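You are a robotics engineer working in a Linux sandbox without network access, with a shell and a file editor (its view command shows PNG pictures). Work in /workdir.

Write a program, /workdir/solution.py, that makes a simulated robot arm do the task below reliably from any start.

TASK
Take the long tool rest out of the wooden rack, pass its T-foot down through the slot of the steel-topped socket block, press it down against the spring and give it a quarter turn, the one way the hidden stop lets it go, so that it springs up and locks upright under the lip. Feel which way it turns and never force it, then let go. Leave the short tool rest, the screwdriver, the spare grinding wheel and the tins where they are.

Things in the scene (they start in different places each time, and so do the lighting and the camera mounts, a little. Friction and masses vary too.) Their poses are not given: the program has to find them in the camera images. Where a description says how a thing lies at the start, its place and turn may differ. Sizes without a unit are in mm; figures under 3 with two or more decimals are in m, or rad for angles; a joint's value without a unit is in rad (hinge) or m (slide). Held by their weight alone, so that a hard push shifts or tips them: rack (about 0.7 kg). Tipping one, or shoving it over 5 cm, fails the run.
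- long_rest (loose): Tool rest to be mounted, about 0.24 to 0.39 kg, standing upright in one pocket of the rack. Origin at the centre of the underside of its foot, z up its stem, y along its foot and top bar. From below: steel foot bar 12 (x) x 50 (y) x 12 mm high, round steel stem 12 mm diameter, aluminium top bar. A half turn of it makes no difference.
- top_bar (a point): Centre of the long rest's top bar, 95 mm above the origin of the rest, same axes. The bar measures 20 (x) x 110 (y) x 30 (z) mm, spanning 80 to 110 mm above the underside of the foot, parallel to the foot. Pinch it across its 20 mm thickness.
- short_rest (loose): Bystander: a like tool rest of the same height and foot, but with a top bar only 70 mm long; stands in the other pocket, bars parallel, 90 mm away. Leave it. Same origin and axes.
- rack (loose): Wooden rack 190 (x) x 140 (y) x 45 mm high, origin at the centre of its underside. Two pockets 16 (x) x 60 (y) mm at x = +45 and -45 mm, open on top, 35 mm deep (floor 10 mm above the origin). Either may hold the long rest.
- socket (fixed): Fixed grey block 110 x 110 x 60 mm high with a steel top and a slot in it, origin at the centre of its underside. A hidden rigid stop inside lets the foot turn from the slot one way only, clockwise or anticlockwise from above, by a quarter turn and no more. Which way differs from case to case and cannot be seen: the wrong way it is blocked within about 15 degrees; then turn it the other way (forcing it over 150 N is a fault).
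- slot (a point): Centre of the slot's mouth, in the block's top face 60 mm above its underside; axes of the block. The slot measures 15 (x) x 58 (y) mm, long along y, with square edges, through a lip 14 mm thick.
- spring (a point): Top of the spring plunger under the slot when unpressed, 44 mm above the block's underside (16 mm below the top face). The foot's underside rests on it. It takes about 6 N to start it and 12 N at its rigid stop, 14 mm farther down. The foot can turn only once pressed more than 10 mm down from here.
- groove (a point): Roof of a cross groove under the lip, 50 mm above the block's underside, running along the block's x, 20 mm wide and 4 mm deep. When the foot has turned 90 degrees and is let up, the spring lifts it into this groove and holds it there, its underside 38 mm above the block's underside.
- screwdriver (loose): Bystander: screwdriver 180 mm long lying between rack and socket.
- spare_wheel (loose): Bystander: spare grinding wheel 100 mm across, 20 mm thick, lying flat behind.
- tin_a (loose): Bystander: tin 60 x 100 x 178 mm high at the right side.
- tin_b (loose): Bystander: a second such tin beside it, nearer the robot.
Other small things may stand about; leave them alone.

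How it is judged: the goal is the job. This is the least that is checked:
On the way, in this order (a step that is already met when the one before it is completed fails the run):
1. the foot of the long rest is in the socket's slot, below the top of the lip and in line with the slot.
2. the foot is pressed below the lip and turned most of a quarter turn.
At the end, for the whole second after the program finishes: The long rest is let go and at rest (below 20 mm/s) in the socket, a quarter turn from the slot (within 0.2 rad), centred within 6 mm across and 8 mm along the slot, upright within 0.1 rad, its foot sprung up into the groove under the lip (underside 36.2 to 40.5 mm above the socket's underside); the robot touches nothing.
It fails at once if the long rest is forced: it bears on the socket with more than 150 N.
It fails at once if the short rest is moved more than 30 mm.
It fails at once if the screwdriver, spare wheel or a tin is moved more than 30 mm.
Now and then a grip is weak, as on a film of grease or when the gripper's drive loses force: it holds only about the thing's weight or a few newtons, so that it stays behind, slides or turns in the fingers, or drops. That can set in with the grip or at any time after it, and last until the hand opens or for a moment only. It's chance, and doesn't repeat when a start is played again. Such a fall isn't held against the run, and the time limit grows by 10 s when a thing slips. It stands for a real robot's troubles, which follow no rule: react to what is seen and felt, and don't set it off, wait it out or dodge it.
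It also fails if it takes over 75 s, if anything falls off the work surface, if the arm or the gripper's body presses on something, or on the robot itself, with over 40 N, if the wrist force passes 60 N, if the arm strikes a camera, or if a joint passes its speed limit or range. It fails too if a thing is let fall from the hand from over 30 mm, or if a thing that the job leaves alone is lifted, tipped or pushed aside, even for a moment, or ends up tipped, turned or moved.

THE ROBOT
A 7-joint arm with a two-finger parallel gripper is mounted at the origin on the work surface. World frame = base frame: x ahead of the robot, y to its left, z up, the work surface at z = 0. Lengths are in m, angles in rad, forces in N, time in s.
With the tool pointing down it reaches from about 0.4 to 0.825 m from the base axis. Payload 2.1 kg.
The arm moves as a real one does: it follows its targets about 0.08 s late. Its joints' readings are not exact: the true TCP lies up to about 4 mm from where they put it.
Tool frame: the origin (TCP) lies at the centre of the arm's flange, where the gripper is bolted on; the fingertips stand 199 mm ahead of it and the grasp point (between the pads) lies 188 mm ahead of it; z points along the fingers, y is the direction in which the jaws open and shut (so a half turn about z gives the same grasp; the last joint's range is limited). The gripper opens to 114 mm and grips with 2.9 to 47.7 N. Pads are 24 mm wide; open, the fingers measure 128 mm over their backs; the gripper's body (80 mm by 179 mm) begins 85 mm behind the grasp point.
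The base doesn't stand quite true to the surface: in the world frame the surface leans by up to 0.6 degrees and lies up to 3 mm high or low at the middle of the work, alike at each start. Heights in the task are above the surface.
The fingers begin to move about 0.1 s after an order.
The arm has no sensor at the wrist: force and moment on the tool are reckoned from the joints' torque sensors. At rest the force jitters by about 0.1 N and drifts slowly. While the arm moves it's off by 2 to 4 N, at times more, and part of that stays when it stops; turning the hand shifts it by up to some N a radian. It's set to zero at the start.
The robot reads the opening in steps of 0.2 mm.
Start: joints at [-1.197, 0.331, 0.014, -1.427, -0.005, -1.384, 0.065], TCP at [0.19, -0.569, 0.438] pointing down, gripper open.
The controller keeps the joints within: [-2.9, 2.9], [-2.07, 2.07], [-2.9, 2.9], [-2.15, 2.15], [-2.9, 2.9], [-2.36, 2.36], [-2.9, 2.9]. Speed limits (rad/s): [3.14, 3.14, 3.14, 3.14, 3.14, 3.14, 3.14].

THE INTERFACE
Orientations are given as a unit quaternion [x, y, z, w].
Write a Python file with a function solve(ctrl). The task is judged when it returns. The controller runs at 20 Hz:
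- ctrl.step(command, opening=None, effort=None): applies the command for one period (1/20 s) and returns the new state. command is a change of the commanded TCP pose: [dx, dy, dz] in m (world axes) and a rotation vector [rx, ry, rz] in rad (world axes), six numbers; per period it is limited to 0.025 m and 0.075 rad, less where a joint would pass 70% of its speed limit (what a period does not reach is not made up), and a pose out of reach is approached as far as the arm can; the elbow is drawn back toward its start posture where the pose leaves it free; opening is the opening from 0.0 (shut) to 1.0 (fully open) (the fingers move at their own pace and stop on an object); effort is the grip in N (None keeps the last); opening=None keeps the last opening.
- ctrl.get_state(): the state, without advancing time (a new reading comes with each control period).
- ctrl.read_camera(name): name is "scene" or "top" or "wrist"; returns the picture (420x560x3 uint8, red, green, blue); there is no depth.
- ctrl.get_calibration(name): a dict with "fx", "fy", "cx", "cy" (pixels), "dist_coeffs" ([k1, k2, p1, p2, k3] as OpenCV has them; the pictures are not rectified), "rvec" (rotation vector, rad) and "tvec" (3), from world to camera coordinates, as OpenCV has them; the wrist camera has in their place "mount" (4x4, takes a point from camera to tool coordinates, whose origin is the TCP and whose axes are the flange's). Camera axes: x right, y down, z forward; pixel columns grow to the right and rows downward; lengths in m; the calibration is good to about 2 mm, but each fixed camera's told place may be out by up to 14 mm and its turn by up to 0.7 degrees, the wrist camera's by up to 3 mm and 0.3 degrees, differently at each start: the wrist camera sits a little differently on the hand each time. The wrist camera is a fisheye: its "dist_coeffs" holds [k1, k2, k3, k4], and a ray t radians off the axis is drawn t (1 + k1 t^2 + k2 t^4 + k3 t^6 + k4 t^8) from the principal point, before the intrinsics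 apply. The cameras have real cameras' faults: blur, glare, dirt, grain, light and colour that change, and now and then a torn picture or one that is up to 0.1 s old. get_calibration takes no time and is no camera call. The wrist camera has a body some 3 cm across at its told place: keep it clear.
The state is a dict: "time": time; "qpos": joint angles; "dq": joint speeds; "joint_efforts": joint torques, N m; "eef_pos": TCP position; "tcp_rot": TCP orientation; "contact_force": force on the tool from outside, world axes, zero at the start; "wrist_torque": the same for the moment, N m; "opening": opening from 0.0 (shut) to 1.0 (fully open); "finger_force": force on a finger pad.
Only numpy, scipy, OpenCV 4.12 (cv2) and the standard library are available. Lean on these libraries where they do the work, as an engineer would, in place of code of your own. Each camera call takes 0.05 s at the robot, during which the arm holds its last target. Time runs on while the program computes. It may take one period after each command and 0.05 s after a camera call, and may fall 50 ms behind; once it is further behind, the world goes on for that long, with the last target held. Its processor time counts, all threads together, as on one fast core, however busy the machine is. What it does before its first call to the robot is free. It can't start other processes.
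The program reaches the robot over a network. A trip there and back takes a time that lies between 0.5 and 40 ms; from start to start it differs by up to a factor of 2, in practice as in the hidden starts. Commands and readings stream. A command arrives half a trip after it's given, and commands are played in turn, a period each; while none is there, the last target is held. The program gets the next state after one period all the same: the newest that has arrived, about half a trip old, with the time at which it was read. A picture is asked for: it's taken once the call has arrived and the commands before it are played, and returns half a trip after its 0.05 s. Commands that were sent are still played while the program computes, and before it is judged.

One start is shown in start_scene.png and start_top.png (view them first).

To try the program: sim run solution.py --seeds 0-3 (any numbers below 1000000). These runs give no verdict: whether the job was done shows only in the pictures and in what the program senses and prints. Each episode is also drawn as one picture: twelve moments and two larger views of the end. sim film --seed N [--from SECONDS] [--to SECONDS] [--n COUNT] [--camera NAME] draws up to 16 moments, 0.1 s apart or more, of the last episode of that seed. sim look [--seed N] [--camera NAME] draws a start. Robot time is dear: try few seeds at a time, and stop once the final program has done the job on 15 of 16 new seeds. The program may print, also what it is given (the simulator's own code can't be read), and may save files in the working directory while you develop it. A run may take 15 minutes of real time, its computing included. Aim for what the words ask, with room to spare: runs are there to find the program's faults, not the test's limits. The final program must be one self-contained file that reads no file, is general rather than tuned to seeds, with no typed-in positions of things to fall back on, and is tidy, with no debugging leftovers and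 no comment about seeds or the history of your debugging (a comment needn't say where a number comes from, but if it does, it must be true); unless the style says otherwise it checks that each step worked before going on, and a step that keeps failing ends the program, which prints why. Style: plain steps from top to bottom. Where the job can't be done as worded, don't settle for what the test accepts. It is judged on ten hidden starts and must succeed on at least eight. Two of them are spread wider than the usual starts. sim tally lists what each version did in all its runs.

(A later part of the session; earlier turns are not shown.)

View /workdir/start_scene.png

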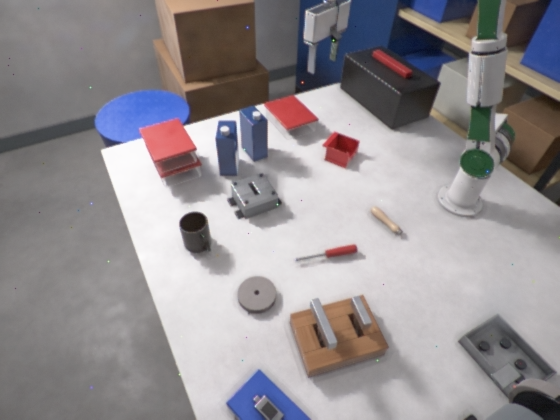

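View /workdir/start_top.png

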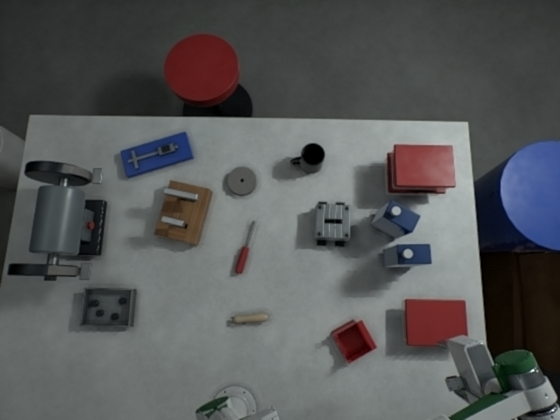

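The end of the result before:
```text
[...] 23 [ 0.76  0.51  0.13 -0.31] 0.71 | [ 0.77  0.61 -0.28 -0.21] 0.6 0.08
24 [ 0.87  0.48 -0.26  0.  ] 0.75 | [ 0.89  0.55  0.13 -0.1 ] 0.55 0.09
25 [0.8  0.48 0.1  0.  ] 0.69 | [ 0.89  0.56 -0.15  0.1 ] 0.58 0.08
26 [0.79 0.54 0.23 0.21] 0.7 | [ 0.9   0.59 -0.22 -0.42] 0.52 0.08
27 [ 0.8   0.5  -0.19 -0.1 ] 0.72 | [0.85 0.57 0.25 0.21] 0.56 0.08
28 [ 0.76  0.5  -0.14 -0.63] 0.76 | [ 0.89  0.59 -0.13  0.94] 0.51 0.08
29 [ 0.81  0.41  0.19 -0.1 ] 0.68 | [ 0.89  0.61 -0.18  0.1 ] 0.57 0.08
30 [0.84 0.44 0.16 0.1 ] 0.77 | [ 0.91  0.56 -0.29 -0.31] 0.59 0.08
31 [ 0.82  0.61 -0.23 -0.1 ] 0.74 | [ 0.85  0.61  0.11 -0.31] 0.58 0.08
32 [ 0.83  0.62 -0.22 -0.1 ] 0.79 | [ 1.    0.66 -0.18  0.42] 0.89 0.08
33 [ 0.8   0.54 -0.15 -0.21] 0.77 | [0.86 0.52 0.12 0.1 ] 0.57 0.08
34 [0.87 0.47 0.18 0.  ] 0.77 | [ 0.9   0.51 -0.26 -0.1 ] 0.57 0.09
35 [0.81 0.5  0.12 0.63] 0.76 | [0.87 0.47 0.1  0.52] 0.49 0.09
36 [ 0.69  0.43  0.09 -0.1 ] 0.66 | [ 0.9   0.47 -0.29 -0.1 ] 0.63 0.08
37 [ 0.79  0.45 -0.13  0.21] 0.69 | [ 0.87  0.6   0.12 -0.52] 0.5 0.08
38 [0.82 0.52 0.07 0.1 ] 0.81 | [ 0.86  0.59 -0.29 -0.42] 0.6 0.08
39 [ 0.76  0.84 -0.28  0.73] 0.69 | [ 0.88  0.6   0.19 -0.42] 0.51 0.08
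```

```bash
cd /workdir; cat > dev/p1.py <<'E'
import numpy as np, pickle, cv2
from scipy.spatial.transform import Rotation as R
E
sed -n '1,/^if __name__/p' dev/coarse.py | head -n -1 >> dev/p1.py
cat >> dev/p1.py <<'E'
def down(y): return R.from_euler('z',y)*R.from_euler('x',np.pi)
def solve(ctrl):
    np.set_printoptions(precision=4,suppress=True)
    cal=ctrl.get_calibration('top'); wc=ctrl.get_calibration('wrist')
    img=ctrl.read_camera('top')
    s,r,_,_=find(img,cal); r=r[0]
    s=[c for c in s if np.hypot(c[1]-r[1],c[2]-r[2])>.13][0]
    st=ctrl.get_state(); P=st['eef_pos'].copy(); Q=R.from_quat(st['tcp_rot'])
    log=[];shots=[]
    def go(p,yaw,op=None):
        nonlocal P,Q
        d=np.array(p)-P; w=(down(yaw)*Q.inv()).as_rotvec()
        n=int(max(np.linalg.norm(d)/.018,np.linalg.norm(w)/.06)*1.57)+5
        u=np.diff((1-np.cos(np.linspace(0,np.pi,n+1)))/2)
        for k in u: log.append(ctrl.step(np.r_[d*k,w*k],op))
        for k in range(7): log.append(ctrl.step(np.zeros(6)))
        P=np.array(p);Q=down(yaw); st=log[-1]
        print(round(st['time'],2),'err',st['eef_pos']-P,(R.from_quat(st['tcp_rot'])*Q.inv()).as_rotvec(),'q',st['qpos'],'F',st['contact_force'],st['wrist_torque'])
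    def shot(tag): shots.append((tag,ctrl.read_camera('wrist'),ctrl.get_state()))
    def yaw(c):
        az=np.arctan2(c[2],c[1]); return min([c[3]+np.pi/2,c[3]-np.pi/2],key=lambda a:abs(a-az))
    y=yaw(s)
    go([s[1],s[2],.44],y); shot('s')
    go([s[1],s[2],.36],y); shot('s')
    go([s[1],s[2],.30],y); shot('s')
    go([s[1],s[2],.44],y)
    y=r[3]+np.sign(y)*np.pi/2
    go([r[1],r[2],.44],y); shot('r')
    go([r[1],r[2],.39],y); shot('r')
    go([r[1],r[2],.39],y,0.0); go([r[1],r[2],.39],y,0.0);shot('c')
    pickle.dump(dict(cal=cal,wc=wc,top=img,s=s,r=r,log=log,shots=shots),open(f'/workdir/data/a_{s[1]:.3f}_{s[2]:.3f}.pkl','wb'))
E
sim run dev/p1.py --seeds 0-1; sim run dev/p1.py --seeds 4-5; ls data/*.pkl
```

```text
seed 0: ran (13.0 s)
  peaks (forces smoothed over 0.04 s; joint_speed as a share of its limit): {'wrist_N': 1.0, 'joint_speed': 0.3}
  printed:
    4.16 err [-0.0025 -0.0005  0.0002] [-0.0039  0.0006 -0.0029] q [-0.0368  0.3578  0.3772 -1.3902 -0.1344 -1.4201 -0.8099] F [ -9.9307 -13.7235  -0.1825] [-2.3066  1.6814  0.7923]
    5.12 err [-0.0029 -0.0002 -0.0003] [-0.0037  0.001  -0.0025] q [ 0.045   0.4076  0.2618 -1.4975 -0.1117 -1.2527 -0.828 ] F [ -9.0601 -13.6785   0.0727] [-2.3123  1.5263  0.7658]
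    6.04 err [-0.0031  0.0005 -0.0004] [-0.0031  0.001  -0.0017] q [ 0.1003  0.4622  0.1875 -1.5578 -0.0949 -1.1322 -0.8412] F [ -8.9125 -12.5631  -0.1826] [-2.1256  1.518   0.7264]
    7.31 err [-0.0025 -0.0001 -0.0003] [-0.0034  0.0008 -0.0027] q [ 0.1337  0.3803  0.1439 -1.3508 -0.057  -1.4159 -0.8728] F [ -8.6037 -13.3567  -2.1446] [-2.3298  1.3933  0.7485]
    9.51 err [-0.0027  0.0003  0.0003] [-0.002  -0.0008 -0.0016] q [-0.3597  0.296  -0.0317 -1.4692  0.0078 -1.375  -1.9608] F [ -6.1031 -15.9886  -1.0339] [-2.7203  1.004   0.8184]
    10.38 err [-0.0023 -0.0005 -0.    ] [-0.0029 -0.0011 -0.0032] q [-0.3628  0.3229 -0.0289 -1.5485  0.0072 -1.2681 -1.9598] F [ -5.5243 -15.381    1.0739] [-2.5884  1.0046  0.7752]
    11.04 err [-0.0022 -0.0002 -0.0007] [-0.0024 -0.     -0.0027] q [-0.3659  0.3229 -0.0242 -1.55    0.0057 -1.2679 -1.9586] F [ -5.6886 -15.1906   0.8937] [-2.5555  1.0205  0.7716]
    11.64 err [-0.0024 -0.0001  0.0001] [-0.003  -0.0013 -0.0027] q [-0.3684  0.3209 -0.0209 -1.5505  0.0045 -1.2679 -1.9577] F [ -7.0333 -15.4467  -0.4809] [-2.6203  1.1719  0.7907]
seed 1: ran (12.33 s)
  peaks (forces smoothed over 0.04 s; joint_speed as a share of its limit): {'wrist_N': 0.98, 'joint_speed': 0.28}
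  printed:
    2.21 err [-0.0027 -0.0004  0.0001] [ 0.0018  0.0027 -0.0038] q [-0.6659  0.2134  0.143  -1.5706 -0.0306 -1.363   0.636 ] F [ 0.5496  0.9424 -0.7064] [ 0.0733 -0.0114  0.0476]
    3.17 err [-0.0022 -0.0003  0.0006] [ 0.0013  0.0012 -0.0028] q [-0.6193  0.2696  0.0883 -1.6837 -0.0247 -1.191   0.6296] F [0.4778 1.1823 0.7803] [-0.0366 -0.0256  0.0592]
    4.08 err [-0.0029  0.0002 -0.0003] [ 0.0027  0.0034 -0.0027] q [-0.5897  0.3296  0.0528 -1.7533 -0.0189 -1.0635  0.6241] F [ 0.1765  2.5179 -0.2104] [ 0.0856 -0.0042  0.0511]
    5.34 err [-0.0024 -0.0002 -0.0006] [ 0.0029  0.0036 -0.0027] q [-0.5747  0.2294  0.0338 -1.5536 -0.0072 -1.3632  0.6143] F [0.9817 2.1656 0.0867] [ 0.0446 -0.023   0.1043]
    8.84 err [-0.0023 -0.0006  0.0002] [ 0.0025  0.0013 -0.0037] q [ 0.4138  0.5006  0.2369 -1.1743 -0.1105 -1.4787  2.2073] F [-2.5505 -0.5692  0.6519] [-0.0729  0.0844 -0.1947]
    9.71 err [-0.0027 -0.0003  0.0002] [ 0.0024  0.002  -0.0027] q [ 0.4447  0.5227  0.1828 -1.2515 -0.0894 -1.3756  2.1944] F [-0.3758  0.1249  1.4137] [-0.1121  0.0474 -0.0218]
    10.37 err [-0.0026 -0.0002 -0.0002] [ 0.0024  0.0021 -0.0027] q [ 0.4605  0.5258  0.1582 -1.2474 -0.0774 -1.3749  2.1862] F [-0.7364 -0.8594  0.2596] [-0.0446  0.0276 -0.0332]
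    10.97 err [-0.0025 -0.0001  0.0001] [ 0.003   0.0014 -0.0027] q [ 0.4729  0.5282  0.1389 -1.2431 -0.0679 -1.3745  2.1797] F [-0.3386 -0.4148  0.3174] [-0.0434  0.0186 -0.0166]
seed 0 drawn, picture: /workdir/pics/film_3_0.png
seed 1 drawn, picture: /workdir/pics/film_3_1.png
2 run
seed 4: ran (13.82 s)
  peaks (forces smoothed over 0.04 s; joint_speed as a share of its limit): {'wrist_N': 1.0, 'joint_speed': 0.27}
  printed:
    4.81 err [-0.0024 -0.0005  0.0002] [-0.0041  0.0004 -0.0029] q [ 0.2679  0.4061  0.4079 -1.3259 -0.1616 -1.4443 -0.4822] F [ 8.6469  1.5992 -0.0194] [ 0.2698 -1.3089  0.5142]
    5.77 err [-0.003  -0.0003 -0.0004] [-0.0042  0.001  -0.0024] q [ 0.349   0.4521  0.2853 -1.4337 -0.1318 -1.2774 -0.5038] F [8.8692 3.1336 0.0771] [ 0.5011 -1.3335  0.5435]
    6.67 err [-0.0037  0.0014 -0.0004] [-0.0025  0.0017  0.0006] q [ 0.4041  0.504   0.2093 -1.4935 -0.1109 -1.1585 -0.5197] F [10.3657  1.3513  0.5763] [ 0.209  -1.5865  0.6103]
    7.94 err [-0.0025 -0.0001 -0.0004] [-0.0037  0.0008 -0.0026] q [ 0.439   0.4274  0.1628 -1.2836 -0.0704 -1.4387 -0.5525] F [ 9.8169  3.5472 -1.899 ] [ 0.6683 -1.467   0.6054]
    10.34 err [-0.0029  0.0002  0.0011] [-0.0025 -0.0023 -0.0017] q [-0.0362  0.162  -0.1113 -1.6364  0.0162 -1.3416 -1.6141] F [7.6294 3.6199 0.9125] [ 0.5244 -1.1782  0.501 ]
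    11.2 err [-0.0021 -0.0001 -0.0003] [-0.0028 -0.0005 -0.0024] q [-0.0485  0.1928 -0.0985 -1.7184  0.0171 -1.2305 -1.6146] F [8.5255 4.5455 1.133 ] [ 0.6512 -1.3225  0.5706]
    11.87 err [-0.0024 -0.0001 -0.0001] [-0.003  -0.0006 -0.0027] q [-0.0562  0.1906 -0.0897 -1.7202  0.0149 -1.2306 -1.6125] F [9.3929 4.6897 0.4579] [ 0.717  -1.4244  0.6216]
    12.47 err [-0.0025 -0.0001  0.0001] [-0.0031 -0.0009 -0.0027] q [-0.0622  0.189  -0.0827 -1.7213  0.0133 -1.2306 -1.6112] F [9.5794 4.965  0.4549] [ 0.7474 -1.4699  0.6342]
seed 5: ran (12.08 s, 0.05 s of it while the program computed)
  peaks (forces smoothed over 0.04 s; joint_speed as a share of its limit): {'wrist_N': 1.11, 'joint_speed': 0.34}
  printed:
    2.76 err [-0.0027 -0.0001  0.0002] [ 0.003   0.0004 -0.0043] q [-0.4535  0.017   0.1774 -1.7932 -0.0002 -1.3328  1.5085] F [ 1.6277 -1.5126  0.276 ] [-0.4423 -0.5386 -0.412 ]
    3.73 err [-0.0025 -0.0003  0.0004] [ 0.0024  0.0003 -0.003 ] q [-0.3762  0.0841  0.1019 -1.9087 -0.0069 -1.1502  1.5114] F [ 2.8732 -1.0362  0.0117] [-0.3212 -0.8517 -0.425 ]
    4.64 err [-0.003  -0.0001 -0.0004] [ 0.0029  0.0008 -0.0028] q [-0.3263  0.155   0.0501 -1.9804 -0.0061 -1.0079  1.5096] F [ 3.2133 -0.8118  2.3027] [-0.0674 -1.421  -0.4155]
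    5.91 err [-0.0026 -0.0002 -0.0003] [ 0.0034  0.0013 -0.0029] q [-0.2894  0.0413  0.0089 -1.7693  0.0026 -1.3332  1.502 ] F [ 3.0697 -1.3984 -0.7877] [-0.4982 -0.7841 -0.4995]
    8.61 err [-0.001  -0.0037  0.0002] [ 0.0007  0.001  -0.0097] q [ 0.4013  0.3573  0.2523 -1.3832 -0.0873 -1.4125  2.3372] F [ 2.1528 -0.0516  0.4406] [ 0.0269 -0.7027 -0.2066]
    9.47 err [-0.003  -0.     -0.0001] [ 0.0024  0.0023 -0.002 ] q [ 0.4519  0.387   0.1894 -1.4541 -0.0703 -1.3078  2.3235] F [ 1.9385 -0.2674  1.3627] [ 0.0261 -0.8354 -0.2457]
    10.12 err [-0.0026 -0.0002 -0.    ] [ 0.0029  0.0014 -0.0028] q [ 0.4766  0.3911  0.1552 -1.4479 -0.0578 -1.3067  2.3136] F [ 2.8375 -0.4056 -0.3406] [-0.1586 -0.8107 -0.3506]
    10.72 err [-0.0025 -0.0002  0.0001] [ 0.0031  0.0011 -0.0029] q [ 0.4961  0.3944  0.1285 -1.4428 -0.0478 -1.3066  2.3057] F [ 2.9746 -0.2974 -0.423 ] [-0.1437 -0.8269 -0.3441]
seed 4 drawn, picture: /workdir/pics/film_5_4.png
seed 5 drawn, picture: /workdir/pics/film_5_5.png
2 run
data/a_0.433_-0.162.pkl
data/a_0.454_-0.318.pkl
data/a_0.580_0.309.pkl
data/a_0.625_0.111.pkl
```

```bash
cd /workdir; python3 -c "
import pickle,glob,cv2,numpy as np
np.set_printoptions(precision=3,suppress=True,linewidth=200)
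rows=[]
for f in sorted(glob.glob('data/a_*.pkl')):
    d=pickle.load(open(f,'rb')); S=d['shots']; print(d['wc']['mount'][:3].ravel())
    rows.append(np.hstack([S[i][1][...,::-1] for i in (2,4,5)]))
cv2.imwrite('/tmp/a.png',np.vstack(rows))
for s in d['log'][::2]: print(round(s['time'],2),s['eef_pos'],s['contact_force'],s['wrist_torque'],round(s['joint_efforts'][6],3),round(s['dq'][6],2),round(s['opening'],3),round(s['finger_force'],1))
"
```

View /tmp/a.png

```text
[ 0.001 -0.975 -0.223  0.065  1.     0.001  0.001 -0.002 -0.    -0.223  0.975  0.019]
[ 0.001 -0.975 -0.223  0.065  1.     0.001  0.001 -0.002 -0.    -0.223  0.975  0.019]
[ 0.001 -0.975 -0.223  0.065  1.     0.001  0.001 -0.002 -0.    -0.223  0.975  0.019]
[ 0.001 -0.975 -0.223  0.065  1.     0.001  0.001 -0.002 -0.    -0.223  0.975  0.019]
0.11 [ 0.193 -0.569  0.437] [ 0.131 -0.289  0.02 ] [-0.056 -0.028 -0.01 ] -0.01 0.0 1.0 0.0
0.21 [ 0.193 -0.569  0.438] [-0.979 -0.374 -0.82 ] [-0.065  0.184 -0.021] -0.065 -0.04 1.0 0.0
0.31 [ 0.192 -0.567  0.44 ] [-1.292 -1.987 -0.67 ] [-0.323  0.271 -0.081] -0.136 -0.08 1.0 0.0
0.41 [ 0.194 -0.562  0.439] [-1.371 -1.384 -0.224] [-0.204  0.193 -0.057] -0.102 -0.11 1.0 0.0
0.51 [ 0.2   -0.553  0.439] [-1.966 -0.871 -0.457] [-0.154  0.339 -0.035] -0.08 -0.15 1.0 0.0
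0.61 [ 0.207 -0.543  0.438] [-1.151 -1.496  0.052] [-0.25   0.17  -0.071] -0.117 -0.18 1.0 0.0
0.71 [ 0.215 -0.53   0.438] [-2.827 -0.481 -0.432] [-0.066  0.469 -0.002] -0.045 -0.21 1.0 0.0
0.81 [ 0.224 -0.516  0.438] [-2.667 -1.39  -0.205] [-0.221  0.425 -0.033] -0.085 -0.25 1.0 0.0
0.91 [ 0.235 -0.5    0.438] [-3.61  -1.188 -0.812] [-0.194  0.636 -0.001] -0.053 -0.27 1.0 0.0
1.01 [ 0.246 -0.481  0.438] [-3.706 -0.688 -0.81 ] [-0.121  0.677  0.033] -0.019 -0.28 1.0 0.0
1.11 [ 0.259 -0.461  0.438] [-4.228 -0.228 -1.971] [-0.079  0.803  0.063] 0.016 -0.3 1.0 0.0
1.21 [ 0.273 -0.44   0.438] [-4.502 -1.116 -0.536] [-0.225  0.804  0.048] 0.003 -0.3 1.0 0.0
1.31 [ 0.287 -0.417  0.439] [-6.472 -0.396 -0.924] [-0.086  1.083  0.134] 0.086 -0.31 1.0 0.0
1.41 [ 0.302 -0.393  0.439] [-6.394 -0.552 -0.498] [-0.12   1.091  0.163] 0.109 -0.3 1.0 0.0
1.51 [ 0.319 -0.367  0.439] [-6.606 -1.851 -0.619] [-0.337  1.161  0.15 ] 0.102 -0.3 1.0 0.0
1.61 [ 0.335 -0.341  0.439] [-7.379 -2.496 -1.262] [-0.508  1.301  0.171] 0.12 -0.3 1.0 0.0
1.71 [ 0.353 -0.313  0.439] [-8.162 -2.743 -0.776] [-0.493  1.432  0.229] 0.185 -0.29 1.0 0.0
1.81 [ 0.37  -0.285  0.439] [-8.761 -3.511 -0.49 ] [-0.614  1.481  0.263] 0.21 -0.28 1.0 0.0
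1.91 [ 0.388 -0.257  0.439] [-9.442 -3.824 -1.216] [-0.68   1.649  0.331] 0.281 -0.28 1.0 0.0
2.01 [ 0.407 -0.228  0.44 ] [-11.033  -4.602  -0.216] [-0.771  1.907  0.422] 0.381 -0.28 1.0 0.0
2.11 [ 0.424 -0.198  0.439] [-9.826 -4.793 -1.233] [-0.864  1.7    0.402] 0.357 -0.27 1.0 0.0
2.21 [ 0.441 -0.17   0.439] [-12.844  -5.41   -0.657] [-0.933  2.14   0.547] 0.507 -0.27 1.0 0.0
2.31 [ 0.458 -0.142  0.439] [-9.602 -7.14   0.067] [-1.242  1.627  0.44 ] 0.389 -0.28 1.0 0.0
2.41 [ 0.475 -0.115  0.439] [-11.635  -7.93   -0.767] [-1.371  2.008  0.587] 0.529 -0.28 1.0 0.0
2.51 [ 0.492 -0.088  0.439] [-11.509  -9.365  -0.214] [-1.572  1.934  0.591] 0.552 -0.28 1.0 0.0
2.61 [ 0.508 -0.063  0.44 ] [-10.825  -9.727  -0.25 ] [-1.649  1.849  0.609] 0.567 -0.28 1.0 0.0
2.71 [ 0.523 -0.038  0.44 ] [-10.759  -9.851  -1.462] [-1.75   1.809  0.641] 0.592 -0.27 1.0 0.0
2.81 [ 0.538 -0.016  0.44 ] [-11.52  -11.125  -1.418] [-1.955  1.96   0.715] 0.675 -0.27 1.0 0.0
2.91 [0.551 0.005 0.44 ] [-10.13  -11.841  -0.715] [-2.036  1.731  0.689] 0.647 -0.27 1.0 0.0
3.01 [0.564 0.023 0.44 ] [-12.028 -12.173  -1.189] [-2.076  1.993  0.778] 0.739 -0.27 1.0 0.0
3.11 [0.576 0.041 0.44 ] [ -9.94  -12.181  -1.317] [-2.137  1.699  0.719] 0.686 -0.26 1.0 0.0
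3.21 [0.586 0.058 0.44 ] [-10.291 -12.792  -0.888] [-2.22   1.725  0.769] 0.723 -0.22 1.0 0.0
3.31 [0.596 0.072 0.44 ] [-10.194 -13.744  -1.542] [-2.366  1.727  0.792] 0.755 -0.2 1.0 0.0
3.41 [0.604 0.084 0.44 ] [-11.138 -13.063  -1.068] [-2.235  1.869  0.798] 0.757 -0.19 1.0 0.0
3.51 [0.611 0.095 0.44 ] [ -9.55  -12.715  -0.907] [-2.205  1.631  0.765] 0.719 -0.16 1.0 0.0
3.61 [0.616 0.103 0.44 ] [ -9.931 -14.725  -2.297] [-2.583  1.627  0.835] 0.795 -0.14 1.0 0.0
3.71 [0.62  0.108 0.44 ] [ -9.446 -13.887  -0.662] [-2.376  1.599  0.79 ] 0.746 -0.1 1.0 0.0
3.81 [0.622 0.11  0.44 ] [ -9.612 -14.798  -0.679] [-2.52   1.638  0.83 ] 0.793 -0.06 1.0 0.0
3.91 [0.623 0.111 0.44 ] [ -9.868 -14.61   -0.409] [-2.495  1.686  0.835] 0.787 -0.04 1.0 0.0
4.01 [0.623 0.111 0.44 ] [-10.229 -14.119  -0.235] [-2.397  1.746  0.819] 0.781 -0.04 1.0 0.0
4.11 [0.622 0.11  0.44 ] [-10.103 -13.821  -0.227] [-2.35   1.715  0.803] 0.759 -0.03 1.0 0.0
4.28 [0.622 0.111 0.44 ] [ -9.42  -13.752  -0.224] [-2.351  1.588  0.782] 0.734 -0.02 1.0 0.0
4.38 [0.623 0.111 0.438] [-10.092 -13.593   0.894] [-2.32   1.708  0.785] 0.745 -0.02 1.0 0.0
4.47 [0.624 0.111 0.424] [ -8.658 -12.9     1.16 ] [-2.209  1.562  0.745] 0.71 -0.01 1.0 0.0
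4.58 [0.624 0.111 0.402] [ -9.156 -13.069  -0.368] [-2.231  1.56   0.737] 0.705 -0.0 1.0 0.0
4.67 [0.624 0.111 0.381] [ -9.095 -12.256   0.43 ] [-2.006  1.599  0.699] 0.668 -0.01 1.0 0.0
4.78 [0.624 0.111 0.366] [ -9.019 -14.106  -0.283] [-2.351  1.558  0.777] 0.739 -0.02 1.0 0.0
4.88 [0.623 0.111 0.361] [ -9.265 -13.596  -0.219] [-2.285  1.586  0.773] 0.726 -0.03 1.0 0.0
4.97 [0.623 0.111 0.361] [ -9.661 -13.322  -0.627] [-2.268  1.629  0.765] 0.724 -0.03 1.0 0.0
5.08 [0.622 0.111 0.36 ] [ -8.81  -13.916   0.372] [-2.334  1.521  0.773] 0.727 -0.03 1.0 0.0
5.24 [0.622 0.111 0.359] [ -9.558 -13.93    0.916] [-2.33   1.648  0.797] 0.739 -0.01 1.0 0.0
5.34 [0.623 0.111 0.357] [ -9.982 -12.626   1.003] [-2.136  1.712  0.762] 0.703 -0.01 1.0 0.0
5.44 [0.624 0.111 0.345] [ -8.849 -14.605   1.299] [-2.465  1.547  0.793] 0.756 -0.0 1.0 0.0
5.54 [0.624 0.111 0.327] [ -9.054 -13.291  -0.179] [-2.254  1.539  0.75 ] 0.704 0.0 1.0 0.0
5.64 [0.623 0.112 0.31 ] [ -9.315 -13.439  -0.356] [-2.263  1.587  0.765] 0.719 0.0 1.0 0.0
5.74 [0.623 0.112 0.301] [ -8.495 -13.54    0.687] [-2.234  1.508  0.751] 0.7 -0.02 1.0 0.0
5.84 [0.623 0.113 0.3  ] [ -8.763 -12.721   0.263] [-2.15   1.504  0.724] 0.685 -0.04 1.0 0.0
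5.94 [0.622 0.112 0.3  ] [ -8.336 -13.837  -0.469] [-2.352  1.413  0.752] 0.707 -0.03 1.0 0.0
6.04 [0.622 0.112 0.3  ] [ -8.912 -12.563  -0.183] [-2.126  1.518  0.726] 0.678 -0.03 1.0 0.0
6.21 [0.622 0.111 0.3  ] [ -8.043 -12.869  -1.314] [-2.196  1.328  0.715] 0.659 -0.03 1.0 0.0
6.31 [0.622 0.111 0.304] [ -9.299 -12.405  -1.926] [-2.101  1.528  0.734] 0.675 -0.04 1.0 0.0
6.41 [0.623 0.111 0.32 ] [ -9.315 -13.872  -1.823] [-2.385  1.536  0.805] 0.739 -0.04 1.0 0.0
6.51 [0.623 0.111 0.342] [ -9.609 -13.181  -1.925] [-2.251  1.521  0.767] 0.71 -0.04 1.0 0.0
6.61 [0.623 0.111 0.367] [ -9.521 -13.169  -2.157] [-2.292  1.534  0.772] 0.716 -0.04 1.0 0.0
6.71 [0.623 0.111 0.393] [ -8.307 -12.789  -1.19 ] [-2.206  1.381  0.721] 0.674 -0.03 1.0 0.0
6.81 [0.623 0.111 0.415] [ -9.511 -13.099  -1.47 ] [-2.248  1.561  0.764] 0.715 -0.02 1.0 0.0
6.91 [0.623 0.111 0.43 ] [ -9.431 -13.033   0.174] [-2.232  1.578  0.761] 0.717 -0.02 1.0 0.0
7.01 [0.623 0.111 0.438] [ -9.485 -13.681  -2.171] [-2.386  1.521  0.788] 0.737 -0.01 1.0 0.0
7.11 [0.623 0.111 0.439] [ -9.627 -13.108  -1.966] [-2.272  1.57   0.764] 0.725 -0.01 1.0 0.0
7.21 [0.623 0.111 0.439] [ -9.117 -12.616  -1.821] [-2.191  1.482  0.733] 0.683 -0.01 1.0 0.0
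7.31 [0.623 0.111 0.44 ] [ -8.604 -13.357  -2.145] [-2.33   1.393  0.748] 0.701 -0.01 1.0 0.0
7.41 [0.622 0.111 0.44 ] [ -8.651 -13.356  -2.02 ] [-2.333  1.395  0.754] 0.698 -0.06 1.0 0.0
7.51 [0.622 0.108 0.441] [ -7.772 -11.128  -0.834] [-1.954  1.317  0.667] 0.618 -0.19 1.0 0.0
7.61 [0.619 0.1   0.442] [ -8.755 -11.657  -0.616] [-2.03   1.491  0.699] 0.663 -0.32 1.0 0.0
7.71 [0.616 0.086 0.441] [ -8.48  -11.741  -1.467] [-2.072  1.397  0.676] 0.654 -0.43 1.0 0.0
7.81 [0.611 0.067 0.442] [ -7.874 -12.936  -0.503] [-2.232  1.356  0.722] 0.68 -0.55 1.0 0.0
7.91 [0.605 0.045 0.442] [ -7.184 -12.084  -0.763] [-2.128  1.193  0.673] 0.628 -0.7 1.0 0.0
8.01 [0.598 0.02  0.442] [ -8.167 -12.398  -0.633] [-2.106  1.373  0.697] 0.65 -0.78 1.0 0.0
8.11 [ 0.59  -0.009  0.442] [ -7.837 -13.133  -0.305] [-2.243  1.334  0.722] 0.679 -0.86 1.0 0.0
8.21 [ 0.582 -0.038  0.442] [ -9.032 -13.592   0.506] [-2.319  1.529  0.771] 0.728 -0.91 1.0 0.0
8.31 [ 0.574 -0.069  0.442] [ -8.591 -13.339   0.155] [-2.243  1.486  0.738] 0.702 -0.94 1.0 0.0
8.41 [ 0.566 -0.1    0.442] [ -7.291 -13.885  -0.555] [-2.344  1.225  0.721] 0.687 -0.94 1.0 0.0
8.51 [ 0.557 -0.13   0.442] [ -6.584 -12.753  -0.702] [-2.194  1.081  0.667] 0.631 -0.92 1.0 0.0
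8.61 [ 0.549 -0.159  0.442] [ -7.166 -14.551  -0.629] [-2.419  1.212  0.741] 0.707 -0.88 1.0 0.0
8.71 [ 0.54  -0.185  0.442] [ -6.321 -14.644  -0.441] [-2.422  1.052  0.728] 0.681 -0.71 1.0 0.0
8.81 [ 0.533 -0.207  0.442] [ -6.926 -14.19   -0.851] [-2.384  1.157  0.744] 0.691 -0.63 1.0 0.0
8.91 [ 0.528 -0.225  0.442] [ -5.927 -15.455   0.02 ] [-2.565  1.003  0.768] 0.714 -0.49 1.0 0.0
9.01 [ 0.524 -0.239  0.442] [ -7.643 -15.723  -0.408] [-2.637  1.284  0.809] 0.755 -0.33 1.0 0.0
9.11 [ 0.522 -0.248  0.442] [ -6.336 -15.427  -1.173] [-2.583  1.003  0.77 ] 0.717 -0.18 1.0 0.0
9.21 [ 0.521 -0.252  0.442] [ -6.275 -15.162   0.441] [-2.526  1.085  0.756] 0.721 -0.05 1.0 0.0
9.31 [ 0.522 -0.253  0.441] [ -6.631 -15.14    0.826] [-2.534  1.172  0.767] 0.723 -0.0 1.0 0.0
9.41 [ 0.523 -0.252  0.441] [ -6.864 -15.195  -0.212] [-2.571  1.158  0.778] 0.778 0.0 1.0 0.0
9.51 [ 0.523 -0.252  0.44 ] [ -6.103 -15.989  -1.034] [-2.72   1.004  0.818] 0.873 0.0 1.0 0.0
9.68 [ 0.525 -0.251  0.44 ] [ -7.51  -17.185   0.481] [-2.93   1.293  0.882] 0.952 -0.0 1.0 0.0
9.78 [ 0.526 -0.252  0.433] [ -6.537 -16.634   1.209] [-2.815  1.157  0.803] 0.892 0.0 1.0 0.0
9.88 [ 0.525 -0.252  0.417] [ -6.344 -16.657   1.05 ] [-2.824  1.137  0.819] 0.862 -0.0 1.0 0.0
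9.97 [ 0.525 -0.252  0.401] [ -7.146 -16.553   0.431] [-2.804  1.223  0.839] 0.834 -0.0 1.0 0.0
10.07 [ 0.524 -0.252  0.392] [ -5.795 -14.669  -0.302] [-2.484  1.011  0.74 ] 0.717 -0.0 1.0 0.0
10.18 [ 0.524 -0.252  0.391] [ -5.106 -14.813   1.07 ] [-2.495  0.933  0.734] 0.713 -0.0 1.0 0.0
10.28 [ 0.524 -0.252  0.39 ] [ -5.272 -15.825   0.671] [-2.664  0.93   0.79 ] 0.78 -0.0 1.0 0.0
10.38 [ 0.524 -0.253  0.39 ] [ -5.524 -15.381   1.074] [-2.588  1.005  0.775] 0.787 -0.0 1.0 0.0
10.54 [ 0.524 -0.252  0.39 ] [ -5.8   -15.109   0.659] [-2.538  1.032  0.764] 0.824 -0.0 1.0 0.0
10.64 [ 0.524 -0.252  0.39 ] [ -5.553 -15.381   0.86 ] [-2.588  0.981  0.775] 0.83 0.01 0.936 0.0
10.74 [ 0.524 -0.252  0.389] [ -5.6   -15.204   1.082] [-2.551  1.006  0.76 ] 0.818 0.0 0.823 0.0
10.84 [ 0.524 -0.252  0.389] [ -5.73  -15.167   1.393] [-2.547  1.05   0.773] 0.827 0.0 0.705 0.0
10.94 [ 0.524 -0.252  0.389] [ -5.834 -15.102   1.078] [-2.536  1.045  0.77 ] 0.819 0.0 0.586 0.0
11.04 [ 0.524 -0.252  0.389] [ -5.689 -15.191   0.894] [-2.556  1.02   0.772] 0.823 0.0 0.468 0.0
11.14 [ 0.524 -0.252  0.39 ] [ -6.416 -15.509   0.616] [-2.606  1.124  0.789] 0.833 0.0 0.347 0.0
11.24 [ 0.524 -0.252  0.39 ] [ -6.631 -15.694  -0.249] [-2.658  1.13   0.797] 0.864 0.0 0.229 0.0
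11.34 [ 0.524 -0.252  0.39 ] [ -7.096 -15.536  -0.537] [-2.644  1.195  0.803] 0.859 0.01 0.11 0.0
11.44 [ 0.524 -0.252  0.39 ] [ -7.    -15.595  -0.561] [-2.641  1.18   0.792] 0.857 0.0 0.018 0.0
11.54 [ 0.524 -0.252  0.39 ] [ -6.911 -15.472  -0.557] [-2.625  1.159  0.8  ] 0.849 0.0 0.004 0.0
11.64 [ 0.524 -0.252  0.39 ] [ -7.033 -15.447  -0.481] [-2.62   1.172  0.791] 0.847 0.0 0.004 0.0
```

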